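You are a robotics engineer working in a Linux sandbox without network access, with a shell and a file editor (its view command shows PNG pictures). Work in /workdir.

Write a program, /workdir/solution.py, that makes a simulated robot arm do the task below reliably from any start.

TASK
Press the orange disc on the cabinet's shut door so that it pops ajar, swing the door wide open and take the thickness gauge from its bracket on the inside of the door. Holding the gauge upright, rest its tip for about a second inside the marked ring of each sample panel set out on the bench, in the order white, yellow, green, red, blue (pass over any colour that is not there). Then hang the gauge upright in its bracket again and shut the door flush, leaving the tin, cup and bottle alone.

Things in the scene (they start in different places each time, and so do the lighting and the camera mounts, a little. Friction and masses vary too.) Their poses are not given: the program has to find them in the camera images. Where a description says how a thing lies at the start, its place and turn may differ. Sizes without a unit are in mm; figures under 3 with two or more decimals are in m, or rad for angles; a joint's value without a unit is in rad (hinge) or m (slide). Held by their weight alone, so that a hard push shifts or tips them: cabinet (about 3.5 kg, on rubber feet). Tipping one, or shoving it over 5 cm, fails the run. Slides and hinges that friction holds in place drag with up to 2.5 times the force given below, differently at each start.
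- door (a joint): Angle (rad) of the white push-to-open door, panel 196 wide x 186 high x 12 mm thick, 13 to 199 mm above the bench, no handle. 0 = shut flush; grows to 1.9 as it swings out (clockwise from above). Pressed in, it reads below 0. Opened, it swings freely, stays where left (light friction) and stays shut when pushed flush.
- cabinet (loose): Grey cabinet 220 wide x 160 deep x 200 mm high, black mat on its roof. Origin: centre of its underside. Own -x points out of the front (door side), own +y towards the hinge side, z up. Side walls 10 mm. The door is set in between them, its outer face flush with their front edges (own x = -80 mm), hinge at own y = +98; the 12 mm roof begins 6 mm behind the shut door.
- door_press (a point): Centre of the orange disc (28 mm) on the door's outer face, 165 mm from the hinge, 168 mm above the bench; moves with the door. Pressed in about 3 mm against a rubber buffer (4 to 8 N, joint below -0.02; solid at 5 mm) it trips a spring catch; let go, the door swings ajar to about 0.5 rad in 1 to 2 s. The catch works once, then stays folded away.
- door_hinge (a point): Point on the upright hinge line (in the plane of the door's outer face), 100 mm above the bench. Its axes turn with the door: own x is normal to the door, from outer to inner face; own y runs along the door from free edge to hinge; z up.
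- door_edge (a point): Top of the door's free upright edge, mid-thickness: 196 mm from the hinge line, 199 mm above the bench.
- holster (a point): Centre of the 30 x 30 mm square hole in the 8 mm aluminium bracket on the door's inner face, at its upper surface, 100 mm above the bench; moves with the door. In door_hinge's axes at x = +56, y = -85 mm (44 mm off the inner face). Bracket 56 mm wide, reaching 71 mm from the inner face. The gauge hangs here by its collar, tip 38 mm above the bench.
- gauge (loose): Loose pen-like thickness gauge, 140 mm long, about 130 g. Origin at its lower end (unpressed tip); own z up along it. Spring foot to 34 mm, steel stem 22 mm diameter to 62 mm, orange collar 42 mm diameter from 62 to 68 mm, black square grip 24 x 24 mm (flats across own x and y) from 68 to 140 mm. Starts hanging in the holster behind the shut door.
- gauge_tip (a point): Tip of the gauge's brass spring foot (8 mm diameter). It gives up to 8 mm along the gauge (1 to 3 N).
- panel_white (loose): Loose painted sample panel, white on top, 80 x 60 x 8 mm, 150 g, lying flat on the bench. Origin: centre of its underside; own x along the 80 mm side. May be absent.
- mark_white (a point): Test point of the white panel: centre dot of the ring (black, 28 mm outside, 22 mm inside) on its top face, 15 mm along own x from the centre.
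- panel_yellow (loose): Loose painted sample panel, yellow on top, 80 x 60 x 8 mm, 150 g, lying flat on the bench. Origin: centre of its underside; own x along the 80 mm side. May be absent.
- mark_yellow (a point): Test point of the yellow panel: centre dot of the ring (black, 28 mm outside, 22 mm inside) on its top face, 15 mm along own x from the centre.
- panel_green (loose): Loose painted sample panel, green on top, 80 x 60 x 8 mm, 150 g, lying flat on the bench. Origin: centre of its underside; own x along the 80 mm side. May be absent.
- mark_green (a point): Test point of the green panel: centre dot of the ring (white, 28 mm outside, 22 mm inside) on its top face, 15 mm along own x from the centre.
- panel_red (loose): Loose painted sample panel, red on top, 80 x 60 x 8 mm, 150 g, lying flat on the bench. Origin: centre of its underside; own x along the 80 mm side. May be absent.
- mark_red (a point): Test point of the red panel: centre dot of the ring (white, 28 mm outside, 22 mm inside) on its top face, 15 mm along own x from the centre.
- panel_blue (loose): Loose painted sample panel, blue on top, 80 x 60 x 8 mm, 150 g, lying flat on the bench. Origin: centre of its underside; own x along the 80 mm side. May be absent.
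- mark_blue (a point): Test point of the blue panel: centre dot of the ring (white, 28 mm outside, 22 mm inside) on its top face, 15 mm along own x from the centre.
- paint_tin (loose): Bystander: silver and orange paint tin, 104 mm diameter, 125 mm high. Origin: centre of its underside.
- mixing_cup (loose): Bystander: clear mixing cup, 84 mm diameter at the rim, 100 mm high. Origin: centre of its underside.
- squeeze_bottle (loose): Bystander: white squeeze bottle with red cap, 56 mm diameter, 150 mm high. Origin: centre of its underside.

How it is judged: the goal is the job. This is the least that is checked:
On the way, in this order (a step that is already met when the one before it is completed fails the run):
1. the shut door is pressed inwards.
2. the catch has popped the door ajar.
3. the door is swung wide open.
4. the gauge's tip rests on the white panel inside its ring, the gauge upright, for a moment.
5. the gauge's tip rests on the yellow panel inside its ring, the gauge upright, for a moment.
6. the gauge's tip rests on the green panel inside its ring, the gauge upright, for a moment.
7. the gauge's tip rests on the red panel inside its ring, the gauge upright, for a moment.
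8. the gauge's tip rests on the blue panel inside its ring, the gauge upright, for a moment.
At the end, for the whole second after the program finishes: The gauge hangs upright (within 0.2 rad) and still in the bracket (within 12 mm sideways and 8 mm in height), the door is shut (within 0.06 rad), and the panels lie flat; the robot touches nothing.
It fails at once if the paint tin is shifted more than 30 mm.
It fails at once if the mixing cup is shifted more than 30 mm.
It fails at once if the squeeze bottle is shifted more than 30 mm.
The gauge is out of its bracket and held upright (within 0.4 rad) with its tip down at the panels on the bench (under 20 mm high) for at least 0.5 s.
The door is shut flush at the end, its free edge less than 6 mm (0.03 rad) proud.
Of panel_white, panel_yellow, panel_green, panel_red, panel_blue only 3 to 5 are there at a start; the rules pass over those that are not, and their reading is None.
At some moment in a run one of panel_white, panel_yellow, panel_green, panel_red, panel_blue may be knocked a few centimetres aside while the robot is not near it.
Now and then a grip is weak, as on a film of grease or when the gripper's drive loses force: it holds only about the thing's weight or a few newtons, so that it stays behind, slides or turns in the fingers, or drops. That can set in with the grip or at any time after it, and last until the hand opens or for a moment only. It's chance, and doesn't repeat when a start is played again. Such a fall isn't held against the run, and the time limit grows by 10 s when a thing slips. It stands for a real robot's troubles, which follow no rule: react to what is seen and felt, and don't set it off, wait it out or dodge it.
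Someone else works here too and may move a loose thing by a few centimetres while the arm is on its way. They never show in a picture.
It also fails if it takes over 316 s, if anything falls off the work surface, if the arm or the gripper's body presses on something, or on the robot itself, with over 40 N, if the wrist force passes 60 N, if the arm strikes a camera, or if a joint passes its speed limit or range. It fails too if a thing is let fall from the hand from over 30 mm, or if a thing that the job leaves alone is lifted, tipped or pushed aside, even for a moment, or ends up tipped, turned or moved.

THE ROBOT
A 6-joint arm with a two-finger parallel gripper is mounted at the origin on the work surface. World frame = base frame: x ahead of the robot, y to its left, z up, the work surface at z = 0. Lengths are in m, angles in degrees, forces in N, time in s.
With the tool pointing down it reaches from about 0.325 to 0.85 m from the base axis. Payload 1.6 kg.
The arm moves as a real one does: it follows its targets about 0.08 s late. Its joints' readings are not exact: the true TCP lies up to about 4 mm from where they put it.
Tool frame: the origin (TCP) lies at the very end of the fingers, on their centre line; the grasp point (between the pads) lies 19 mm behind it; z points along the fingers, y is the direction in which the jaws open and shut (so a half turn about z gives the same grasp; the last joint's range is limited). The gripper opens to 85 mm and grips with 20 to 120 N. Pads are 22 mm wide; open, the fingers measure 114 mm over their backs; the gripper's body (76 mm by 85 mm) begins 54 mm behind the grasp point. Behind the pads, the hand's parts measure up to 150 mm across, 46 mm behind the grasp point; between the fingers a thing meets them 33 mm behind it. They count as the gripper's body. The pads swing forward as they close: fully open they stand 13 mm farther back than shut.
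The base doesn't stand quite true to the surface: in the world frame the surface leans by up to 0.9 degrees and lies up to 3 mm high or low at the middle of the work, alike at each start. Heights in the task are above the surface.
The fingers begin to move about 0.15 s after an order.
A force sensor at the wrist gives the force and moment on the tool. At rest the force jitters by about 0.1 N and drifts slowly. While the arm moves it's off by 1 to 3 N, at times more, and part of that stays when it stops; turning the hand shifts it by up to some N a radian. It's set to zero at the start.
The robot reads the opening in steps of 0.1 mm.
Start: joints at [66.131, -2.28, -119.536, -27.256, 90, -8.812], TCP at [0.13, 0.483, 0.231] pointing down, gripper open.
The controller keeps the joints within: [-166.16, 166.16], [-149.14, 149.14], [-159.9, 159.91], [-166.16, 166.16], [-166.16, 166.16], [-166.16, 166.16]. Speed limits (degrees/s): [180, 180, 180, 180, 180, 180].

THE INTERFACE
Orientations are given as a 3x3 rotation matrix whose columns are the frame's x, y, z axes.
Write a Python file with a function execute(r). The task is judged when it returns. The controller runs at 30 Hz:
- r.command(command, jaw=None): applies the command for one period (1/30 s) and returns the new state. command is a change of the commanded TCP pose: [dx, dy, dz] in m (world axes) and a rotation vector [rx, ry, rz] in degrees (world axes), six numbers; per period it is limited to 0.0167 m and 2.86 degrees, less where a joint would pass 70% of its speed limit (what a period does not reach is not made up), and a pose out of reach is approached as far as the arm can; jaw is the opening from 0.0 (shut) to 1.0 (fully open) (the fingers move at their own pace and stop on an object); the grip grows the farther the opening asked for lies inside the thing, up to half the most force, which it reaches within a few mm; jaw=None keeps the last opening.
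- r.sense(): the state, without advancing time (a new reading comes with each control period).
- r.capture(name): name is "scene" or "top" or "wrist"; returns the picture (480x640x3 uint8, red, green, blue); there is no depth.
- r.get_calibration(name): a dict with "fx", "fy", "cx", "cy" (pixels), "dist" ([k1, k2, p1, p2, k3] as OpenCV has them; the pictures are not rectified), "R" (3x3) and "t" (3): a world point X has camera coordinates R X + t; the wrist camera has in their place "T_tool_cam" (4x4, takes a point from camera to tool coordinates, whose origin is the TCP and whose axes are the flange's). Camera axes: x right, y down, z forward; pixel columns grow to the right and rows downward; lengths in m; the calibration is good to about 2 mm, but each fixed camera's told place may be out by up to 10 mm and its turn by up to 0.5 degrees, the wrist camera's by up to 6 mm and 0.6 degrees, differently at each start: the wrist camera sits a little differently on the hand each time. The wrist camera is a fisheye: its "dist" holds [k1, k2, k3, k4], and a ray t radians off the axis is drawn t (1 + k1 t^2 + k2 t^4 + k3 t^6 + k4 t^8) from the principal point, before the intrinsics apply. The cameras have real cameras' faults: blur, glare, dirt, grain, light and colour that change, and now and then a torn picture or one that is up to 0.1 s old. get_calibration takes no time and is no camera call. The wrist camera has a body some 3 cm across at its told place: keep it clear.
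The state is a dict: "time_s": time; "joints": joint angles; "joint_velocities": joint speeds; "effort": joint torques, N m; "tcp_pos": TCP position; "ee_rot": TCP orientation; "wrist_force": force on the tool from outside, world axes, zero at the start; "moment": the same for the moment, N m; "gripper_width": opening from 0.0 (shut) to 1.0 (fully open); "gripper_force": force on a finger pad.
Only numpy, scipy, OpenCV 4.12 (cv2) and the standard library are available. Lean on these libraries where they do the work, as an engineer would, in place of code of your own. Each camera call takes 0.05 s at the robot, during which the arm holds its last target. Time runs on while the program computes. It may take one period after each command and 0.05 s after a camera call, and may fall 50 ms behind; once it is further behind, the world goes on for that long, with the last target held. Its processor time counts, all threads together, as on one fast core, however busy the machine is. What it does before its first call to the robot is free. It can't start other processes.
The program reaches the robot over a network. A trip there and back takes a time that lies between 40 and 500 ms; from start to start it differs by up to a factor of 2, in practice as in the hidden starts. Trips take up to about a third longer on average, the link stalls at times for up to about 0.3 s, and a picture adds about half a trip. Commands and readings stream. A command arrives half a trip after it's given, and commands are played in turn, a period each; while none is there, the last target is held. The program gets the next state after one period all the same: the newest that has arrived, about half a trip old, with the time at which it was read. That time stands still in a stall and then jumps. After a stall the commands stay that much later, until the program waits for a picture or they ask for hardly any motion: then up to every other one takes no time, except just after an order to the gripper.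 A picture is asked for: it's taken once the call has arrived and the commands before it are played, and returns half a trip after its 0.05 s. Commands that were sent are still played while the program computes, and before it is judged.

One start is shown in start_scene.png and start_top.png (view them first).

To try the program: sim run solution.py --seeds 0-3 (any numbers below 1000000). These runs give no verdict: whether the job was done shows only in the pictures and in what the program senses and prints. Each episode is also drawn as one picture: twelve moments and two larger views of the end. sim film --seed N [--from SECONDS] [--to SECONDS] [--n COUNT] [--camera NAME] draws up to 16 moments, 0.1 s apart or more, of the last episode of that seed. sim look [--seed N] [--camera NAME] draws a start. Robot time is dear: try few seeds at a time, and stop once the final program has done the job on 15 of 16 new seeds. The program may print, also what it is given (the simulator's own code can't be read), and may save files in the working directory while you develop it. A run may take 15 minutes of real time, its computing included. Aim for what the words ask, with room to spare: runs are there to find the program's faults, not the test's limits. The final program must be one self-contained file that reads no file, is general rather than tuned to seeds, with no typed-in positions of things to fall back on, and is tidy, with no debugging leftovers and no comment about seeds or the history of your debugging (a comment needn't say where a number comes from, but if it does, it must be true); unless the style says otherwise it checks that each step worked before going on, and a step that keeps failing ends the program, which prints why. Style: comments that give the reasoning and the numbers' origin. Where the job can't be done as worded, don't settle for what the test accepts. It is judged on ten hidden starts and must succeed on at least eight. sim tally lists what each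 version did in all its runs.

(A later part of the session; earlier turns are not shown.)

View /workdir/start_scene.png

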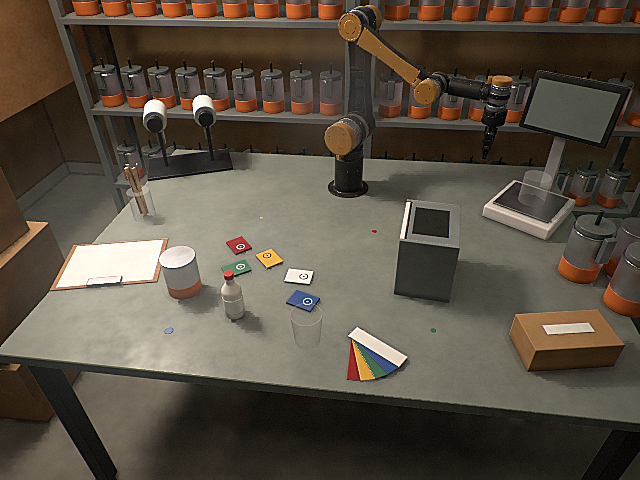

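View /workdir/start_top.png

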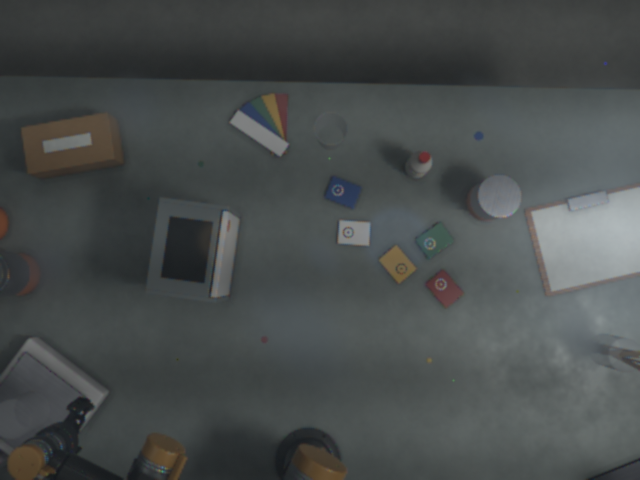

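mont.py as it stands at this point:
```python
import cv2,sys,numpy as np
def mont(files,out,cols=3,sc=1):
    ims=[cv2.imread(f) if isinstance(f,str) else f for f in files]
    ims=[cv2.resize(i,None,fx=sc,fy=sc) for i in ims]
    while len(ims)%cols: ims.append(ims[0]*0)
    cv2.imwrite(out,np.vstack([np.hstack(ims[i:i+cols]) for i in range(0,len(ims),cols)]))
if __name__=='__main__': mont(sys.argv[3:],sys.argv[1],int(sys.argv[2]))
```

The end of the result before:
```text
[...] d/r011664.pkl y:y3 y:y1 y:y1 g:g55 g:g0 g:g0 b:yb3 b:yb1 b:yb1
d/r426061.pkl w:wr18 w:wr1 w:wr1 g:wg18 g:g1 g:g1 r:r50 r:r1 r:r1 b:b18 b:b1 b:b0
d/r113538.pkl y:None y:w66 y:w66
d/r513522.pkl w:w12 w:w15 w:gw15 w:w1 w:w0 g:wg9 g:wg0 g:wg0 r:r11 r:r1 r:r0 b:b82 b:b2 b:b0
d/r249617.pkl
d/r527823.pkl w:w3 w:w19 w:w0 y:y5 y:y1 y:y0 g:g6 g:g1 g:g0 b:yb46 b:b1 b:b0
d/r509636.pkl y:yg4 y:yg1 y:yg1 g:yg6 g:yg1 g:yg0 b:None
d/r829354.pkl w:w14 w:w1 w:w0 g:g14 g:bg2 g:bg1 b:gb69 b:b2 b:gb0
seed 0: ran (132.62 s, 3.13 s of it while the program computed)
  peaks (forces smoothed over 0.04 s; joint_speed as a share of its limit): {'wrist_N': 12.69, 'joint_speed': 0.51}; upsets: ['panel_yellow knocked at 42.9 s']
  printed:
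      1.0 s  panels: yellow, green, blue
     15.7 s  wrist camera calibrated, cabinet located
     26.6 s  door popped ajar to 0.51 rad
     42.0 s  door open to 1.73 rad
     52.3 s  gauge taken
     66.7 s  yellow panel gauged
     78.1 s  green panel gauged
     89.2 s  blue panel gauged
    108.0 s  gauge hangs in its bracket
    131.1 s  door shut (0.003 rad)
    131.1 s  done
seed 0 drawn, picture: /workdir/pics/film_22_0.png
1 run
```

```bash
cd /workdir; md5sum solution.py; sim run solution.py --seeds 200-207
```

```text
a254508c437d2dd36469fb9f13bcd9cf  solution.py
seed 200: ran (139.92 s, 3.33 s of it while the program computed)
  peaks (forces smoothed over 0.04 s; joint_speed as a share of its limit): {'wrist_N': 10.23, 'joint_speed': 0.51}
  printed:
      1.0 s  panels: yellow, green, red, blue
     16.0 s  wrist camera calibrated, cabinet located
     26.5 s  door popped ajar to 0.51 rad
     41.8 s  door open to 1.73 rad
     51.8 s  gauge taken
     64.0 s  yellow panel gauged
     75.3 s  green panel gauged
     86.3 s  red panel gauged
     97.1 s  blue panel gauged
    115.5 s  gauge hangs in its bracket
    138.5 s  door shut (0.002 rad)
    138.5 s  done
seed 201: ran (162.4 s, 3.27 s of it while the program computed)
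  peaks (forces smoothed over 0.04 s; joint_speed as a share of its limit): {'wrist_N': 9.98, 'joint_speed': 0.49}; upsets: ['panel_green knocked at 9.4 s']
  printed:
      0.8 s  panels: white, yellow, green, red, blue
     15.4 s  wrist camera calibrated, cabinet located
     25.8 s  door popped ajar to 0.51 rad
     40.8 s  door open to 1.75 rad
     49.3 s  the gauge is not in the hand
     63.3 s  gauge taken
     76.9 s  white panel gauged
     87.1 s  yellow panel gauged
     98.4 s  green panel gauged
    109.6 s  red panel gauged
    120.2 s  blue panel gauged
    137.8 s  gauge hangs in its bracket
    160.9 s  door shut (0.008 rad)
    160.9 s  done
seed 202: ran (131.68 s, 3.22 s of it while the program computed)
  peaks (forces smoothed over 0.04 s; joint_speed as a share of its limit): {'wrist_N': 10.08, 'joint_speed': 0.5}; upsets: ['panel_green knocked at 29.3 s']
  printed:
      1.0 s  panels: green, red, blue
     16.1 s  wrist camera calibrated, cabinet located
     26.7 s  door popped ajar to 0.51 rad
     42.0 s  door open to 1.73 rad
     52.0 s  gauge taken
     64.0 s  green panel gauged
     76.4 s  red panel gauged
     88.2 s  blue panel gauged
    106.6 s  gauge hangs in its bracket
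    130.2 s  door shut (0.003 rad)
    130.2 s  done
seed 203: ran (140.9 s, 3.32 s of it while the program computed)
  peaks (forces smoothed over 0.04 s; joint_speed as a share of its limit): {'wrist_N': 11.75, 'joint_speed': 0.53}; upsets: ['panel_blue knocked at 12.7 s', 'panel_green was moved 23 mm at 59.1 s']
  printed:
      1.2 s  panels: green, red, blue
     16.6 s  wrist camera calibrated, cabinet located
     27.7 s  door popped ajar to 0.52 rad
     43.2 s  door open to 1.73 rad
     53.9 s  gauge taken
     73.9 s  green panel gauged
     85.2 s  red panel gauged
     96.6 s  blue panel gauged
    115.9 s  gauge hangs in its bracket
    139.4 s  door shut (0.007 rad)
    139.4 s  done
seed 204: ran (209.74 s, 3.43 s of it while the program computed)
  peaks (forces smoothed over 0.04 s; joint_speed as a share of its limit): {'wrist_N': 10.49, 'joint_speed': 0.5}; upsets: ['panel_white knocked at 20.7 s']
  printed:
      1.1 s  panels: white, yellow, green, red, blue
     15.9 s  wrist camera calibrated, cabinet located
     26.6 s  door popped ajar to 0.51 rad
     42.0 s  door open to 1.73 rad
     50.7 s  the gauge is not in the hand
     65.3 s  gauge taken
     79.0 s  gauge moved in the fingers: 0 mm down, turned -0.03 rad
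     79.0 s  white panel gauged
     90.0 s  yellow panel gauged
    101.8 s  gauge moved in the fingers: 1 mm down, turned -0.08 rad
    101.8 s  hanging the gauge up for a new grip
    111.5 s  gauge moved in the fingers: 1 mm down, turned -0.02 rad
    128.5 s  gauge taken
    142.1 s  green panel gauged
    154.9 s  red panel gauged
    166.4 s  blue panel gauged
    184.9 s  gauge hangs in its bracket
    208.3 s  door shut (0.005 rad)
    208.3 s  done
seed 205: ran (133.6 s, 3.31 s of it while the program computed)
  peaks (forces smoothed over 0.04 s; joint_speed as a share of its limit): {'wrist_N': 11.63, 'joint_speed': 0.53}; upsets: ['panel_yellow knocked at 11.7 s', 'panel_yellow was moved 21 mm at 56.8 s']
  printed:
      1.1 s  panels: yellow, red, blue
     16.1 s  wrist camera calibrated, cabinet located
     27.1 s  door popped ajar to 0.51 rad
     42.4 s  door open to 1.73 rad
     52.9 s  gauge taken
     66.3 s  yellow panel gauged
     78.0 s  red panel gauged
     89.8 s  blue panel gauged
    108.3 s  gauge hangs in its bracket
    132.1 s  door shut (0.008 rad)
    132.1 s  done
seed 206: ran (151.36 s, 3.13 s of it while the program computed)
  peaks (forces smoothed over 0.04 s; joint_speed as a share of its limit): {'wrist_N': 10.37, 'joint_speed': 0.49}; upsets: ['panel_green knocked at 52.0 s', 'panel_white was moved 22 mm at 57.9 s']
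  printed:
      1.1 s  panels: white, yellow, green, red
     16.4 s  wrist camera calibrated, cabinet located
     27.2 s  door popped ajar to 0.51 rad
     42.5 s  door open to 1.72 rad
     52.8 s  gauge taken
     74.2 s  white panel gauged
     85.8 s  yellow panel gauged
     96.7 s  green panel gauged
    108.6 s  red panel gauged
    126.4 s  gauge hangs in its bracket
    149.8 s  door shut (0.002 rad)
    149.8 s  done
seed 207: ran (154.82 s, 3.32 s of it while the program computed)
  peaks (forces smoothed over 0.04 s; joint_speed as a share of its limit): {'wrist_N': 10.19, 'joint_speed': 0.52}; upsets: ['panel_red knocked at 40.0 s', 'panel_white was moved 16 mm at 56.5 s']
  printed:
      1.1 s  panels: white, yellow, green, red, blue
     15.9 s  wrist camera calibrated, cabinet located
     26.7 s  door popped ajar to 0.51 rad
     42.2 s  door open to 1.73 rad
     52.5 s  gauge taken
     65.8 s  white panel gauged
     76.4 s  yellow panel gauged
     87.4 s  green panel gauged
     98.8 s  red panel gauged
    110.9 s  blue panel gauged
    130.0 s  gauge hangs in its bracket
    153.3 s  door shut (0.005 rad)
    153.3 s  done
seed 200 drawn, picture: /workdir/pics/film_30_200.png
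seed 201 drawn, picture: /workdir/pics/film_30_201.png
seed 202 drawn, picture: /workdir/pics/film_30_202.png
seed 203 drawn, picture: /workdir/pics/film_30_203.png
seed 204 drawn, picture: /workdir/pics/film_30_204.png
seed 205 drawn, picture: /workdir/pics/film_30_205.png
seed 206 drawn, picture: /workdir/pics/film_30_206.png
seed 207 drawn, picture: /workdir/pics/film_30_207.png
8 run
```

```bash
cd /workdir; a=$(sim film --seed 201 --from 46 --to 50 --n 8 --camera wrist | awk '{print $2}'); cp $a f1.png
python - <<'E'
import subprocess,cv2,numpy as np
from mont import mont
ims=[]
for s,t in((204,79.0),(204,90.0),(204,101.8),(204,166.4),(203,73.9),(206,74.2),(207,98.8),(200,64.0)):
    f=subprocess.check_output(f'sim film --seed {s} --from {t-2.3} --to {t-2.2} --n 1 --camera wrist',shell=True,text=True).split()[1]
    I=cv2.imread(f);h,w=I.shape[:2];print(I.shape);ims.append(I)
import pickle;pickle.dump(ims,open('d/f.pkl','wb'));mont(ims,'t.png',4,sc=480/w)
mont([cv2.imread(f'pics/film_30_{s}.png')[675:] for s in range(200,208)],'t2.png',2,sc=.8)
E
```

View /workdir/f1.png

View /workdir/t.png

View /workdir/t2.png

```text
(450, 1200, 3)
(450, 1200, 3)
(450, 1200, 3)
(450, 1200, 3)
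(450, 1200, 3)
(450, 1200, 3)
(450, 1200, 3)
(450, 1200, 3)
```

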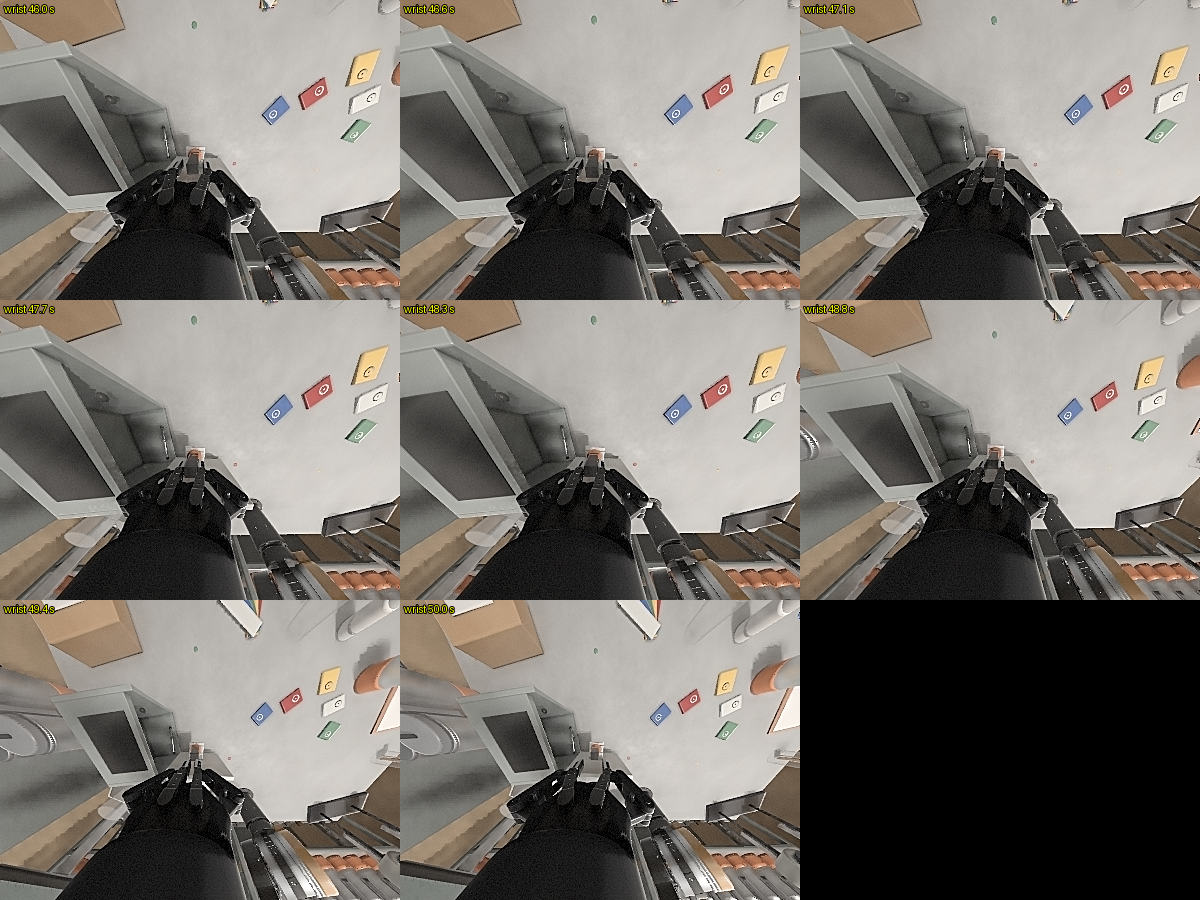

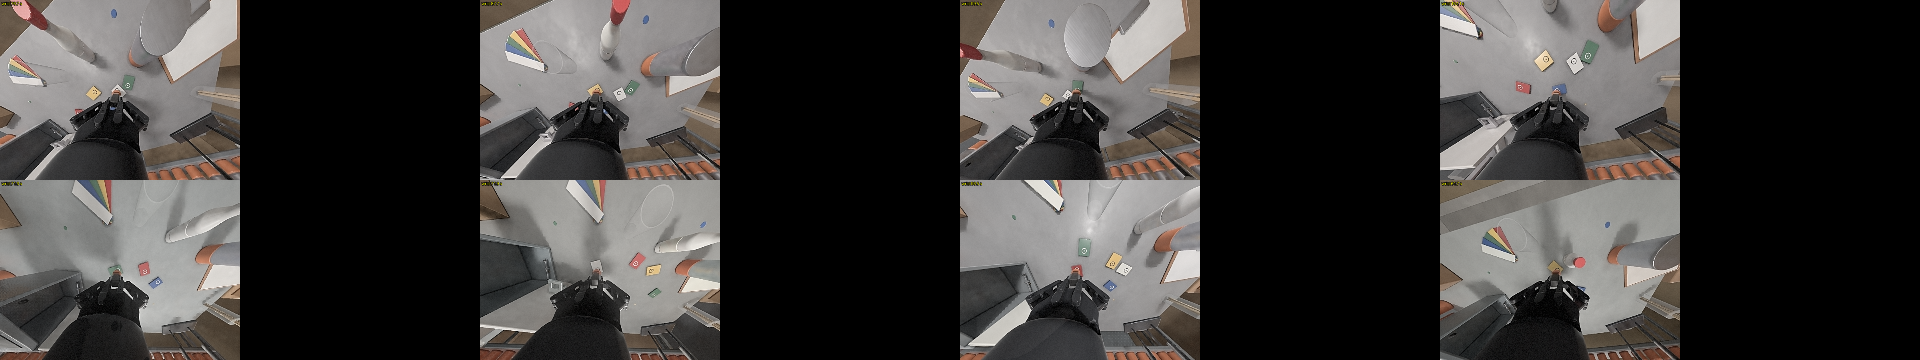

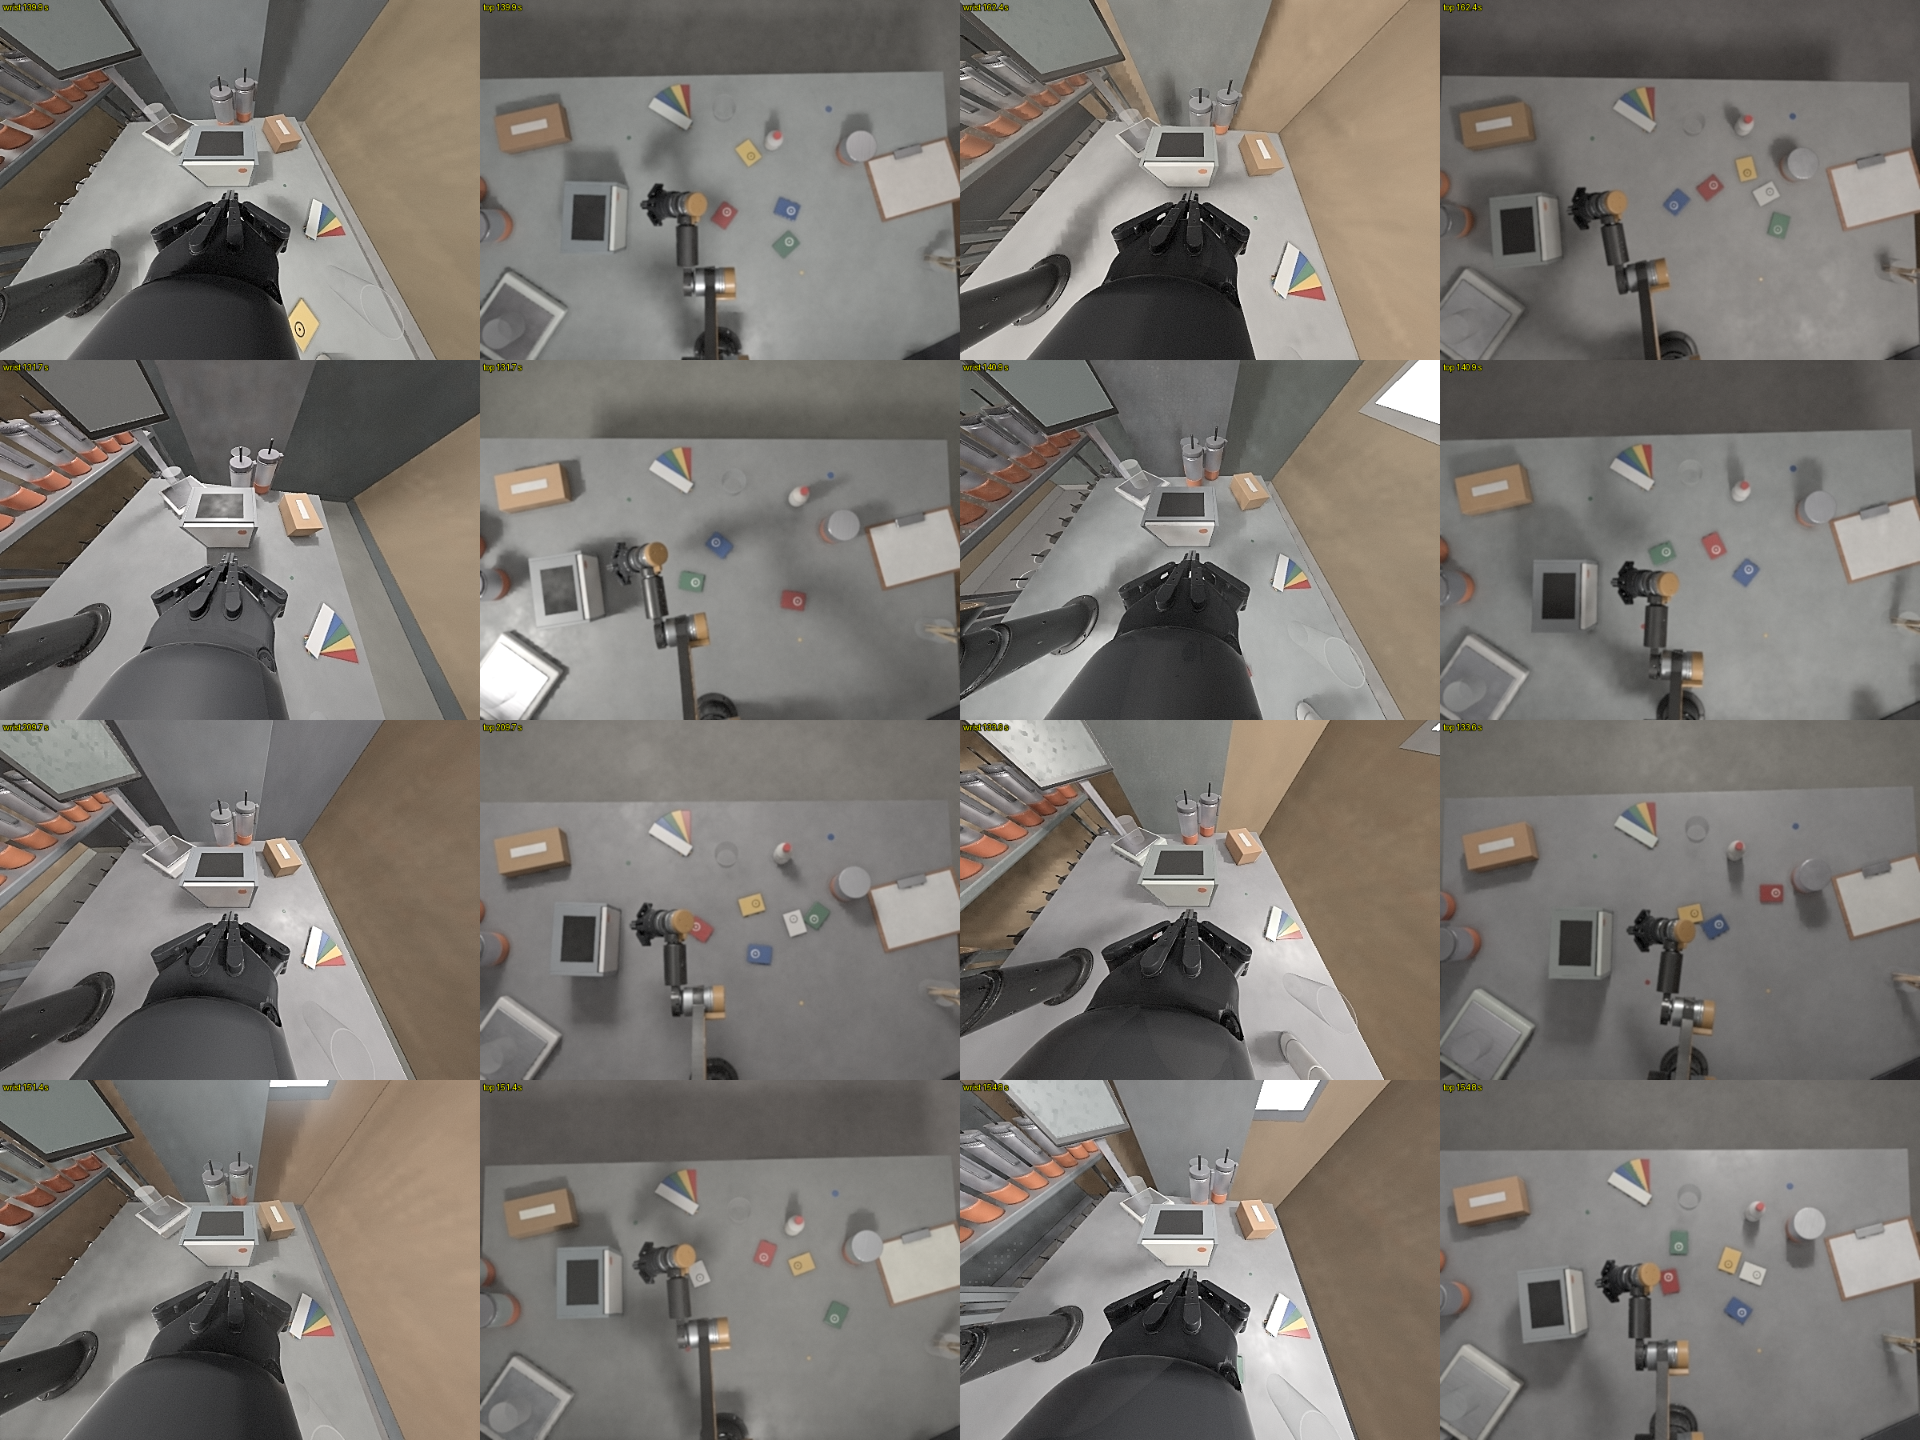

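```bash
cd /workdir; python - <<'E'
import subprocess,cv2,numpy as np,pickle
from mont import mont
ims=[cv2.resize(I[205:255,268:318],(400,400),interpolation=cv2.INTER_CUBIC) for I in pickle.load(open('d/f.pkl','rb'))]
mont(ims,'t.png',4)
E
sim run solution.py --seeds 208-215
```

View /workdir/t.png

```text
seed 208: ran (149.32 s, 2.41 s of it while the program computed)
  peaks (forces smoothed over 0.04 s; joint_speed as a share of its limit): {'wrist_N': 10.53, 'joint_speed': 0.49}; upsets: ['panel_white knocked at 27.2 s']
  printed:
      0.8 s  panels: white, yellow, green, red, blue
     14.6 s  wrist camera calibrated, cabinet located
     25.1 s  door popped ajar to 0.51 rad
     40.3 s  door open to 1.75 rad
     50.2 s  gauge taken
     63.4 s  white panel gauged
     74.1 s  yellow panel gauged
     85.2 s  green panel gauged
     96.8 s  red panel gauged
    107.1 s  blue panel gauged
    124.9 s  gauge hangs in its bracket
    147.8 s  door shut (0.007 rad)
    147.8 s  done
seed 209: ran (126.1 s, 2.73 s of it while the program computed)
  peaks (forces smoothed over 0.04 s; joint_speed as a share of its limit): {'wrist_N': 10.1, 'joint_speed': 0.49}
  printed:
      0.9 s  panels: yellow, green, blue
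     14.9 s  wrist camera calibrated, cabinet located
     25.5 s  door popped ajar to 0.51 rad
     40.6 s  door open to 1.74 rad
     50.6 s  gauge taken
     62.5 s  yellow panel gauged
     73.3 s  green panel gauged
     84.2 s  blue panel gauged
    102.2 s  gauge hangs in its bracket
    124.6 s  door shut (0.009 rad)
    124.6 s  done
seed 210: ran (160.5 s, 2.58 s of it while the program computed)
  peaks (forces smoothed over 0.04 s; joint_speed as a share of its limit): {'wrist_N': 9.99, 'joint_speed': 0.53}; upsets: ['panel_yellow knocked at 36.7 s', 'panel_white was moved 23 mm at 57.4 s']
  printed:
      1.3 s  panels: white, yellow, green, red, blue
     15.9 s  wrist camera calibrated, cabinet located
     26.6 s  door popped ajar to 0.51 rad
     42.1 s  door open to 1.72 rad
     52.6 s  gauge taken
     66.4 s  white panel gauged
     78.7 s  yellow panel gauged
     90.7 s  green panel gauged
    102.3 s  red panel gauged
    115.1 s  blue panel gauged
    135.1 s  gauge hangs in its bracket
    158.9 s  door shut (0.005 rad)
    158.9 s  done
seed 211: ran (134.57 s, 2.65 s of it while the program computed)
  peaks (forces smoothed over 0.04 s; joint_speed as a share of its limit): {'wrist_N': 11.16, 'joint_speed': 0.51}; upsets: ['panel_red knocked at 24.4 s', 'panel_white was moved 22 mm at 57.7 s']
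  printed:
      1.2 s  panels: white, yellow, red
     15.6 s  wrist camera calibrated, cabinet located
     26.8 s  door popped ajar to 0.51 rad
     42.3 s  door open to 1.74 rad
     52.9 s  gauge taken
     66.9 s  white panel gauged
     78.6 s  yellow panel gauged
     91.0 s  red panel gauged
    109.6 s  gauge hangs in its bracket
    133.0 s  door shut (0.008 rad)
    133.0 s  done
seed 212: ran (143.02 s, 3.03 s of it while the program computed)
  peaks (forces smoothed over 0.04 s; joint_speed as a share of its limit): {'wrist_N': 10.51, 'joint_speed': 0.53}
  printed:
      1.1 s  panels: white, yellow, green, red
     15.4 s  wrist camera calibrated, cabinet located
     26.4 s  door popped ajar to 0.50 rad
     41.7 s  door open to 1.72 rad
     52.1 s  gauge taken
     64.0 s  white panel gauged
     75.9 s  yellow panel gauged
     87.1 s  green panel gauged
     99.0 s  red panel gauged
    118.0 s  gauge hangs in its bracket
    141.5 s  door shut (-0.003 rad)
    141.5 s  done
seed 213: ran (142.03 s, 2.94 s of it while the program computed)
  peaks (forces smoothed over 0.04 s; joint_speed as a share of its limit): {'wrist_N': 10.33, 'joint_speed': 0.5}
  printed:
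      1.4 s  panels: white, yellow, red, blue
     16.5 s  wrist camera calibrated, cabinet located
     27.4 s  door popped ajar to 0.51 rad
     42.8 s  door open to 1.75 rad
     53.2 s  gauge taken
     64.5 s  white panel gauged
     75.9 s  yellow panel gauged
     87.2 s  red panel gauged
     97.9 s  blue panel gauged
    117.2 s  gauge hangs in its bracket
    140.5 s  door shut (0.002 rad)
    140.5 s  done
seed 214: stopped at 108.09 s: the force at the wrist passed 60 N (108.09 s, 3.31 s of it while the program computed)
  peaks (forces smoothed over 0.04 s; joint_speed as a share of its limit): {'wrist_N': 60.99, 'joint_speed': 0.52}; upsets: ['panel_blue knocked at 19.0 s', 'panel_white was moved 24 mm at 57.9 s']
  printed:
      1.0 s  panels: white, yellow, red, blue
     16.1 s  wrist camera calibrated, cabinet located
     26.4 s  door popped ajar to 0.51 rad
     41.5 s  door open to 1.74 rad
     51.6 s  gauge taken
     67.4 s  white panel gauged
     79.1 s  yellow panel gauged
     90.7 s  red panel gauged
    101.9 s  blue panel gauged
seed 215: ran (145.46 s, 3.29 s of it while the program computed)
  peaks (forces smoothed over 0.04 s; joint_speed as a share of its limit): {'wrist_N': 9.8, 'joint_speed': 0.51}; upsets: ['panel_white knocked at 48.1 s']
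  printed:
      0.8 s  panels: white, yellow, green, red, blue
     15.1 s  wrist camera calibrated, cabinet located
     24.9 s  door popped ajar to 0.50 rad
     39.9 s  door open to 1.72 rad
     49.8 s  gauge taken
     61.2 s  white panel gauged
     71.6 s  yellow panel gauged
     82.1 s  green panel gauged
     92.9 s  red panel gauged
    102.9 s  blue panel gauged
    121.0 s  gauge hangs in its bracket
    144.0 s  door shut (-0.001 rad)
    144.0 s  done
seed 208 drawn, picture: /workdir/pics/film_38_208.png
seed 209 drawn, picture: /workdir/pics/film_38_209.png
seed 210 drawn, picture: /workdir/pics/film_38_210.png
seed 211 drawn, picture: /workdir/pics/film_38_211.png
seed 212 drawn, picture: /workdir/pics/film_38_212.png
seed 213 drawn, picture: /workdir/pics/film_38_213.png
seed 214 drawn, picture: /workdir/pics/film_38_214.png
seed 215 drawn, picture: /workdir/pics/film_38_215.png
8 run
```

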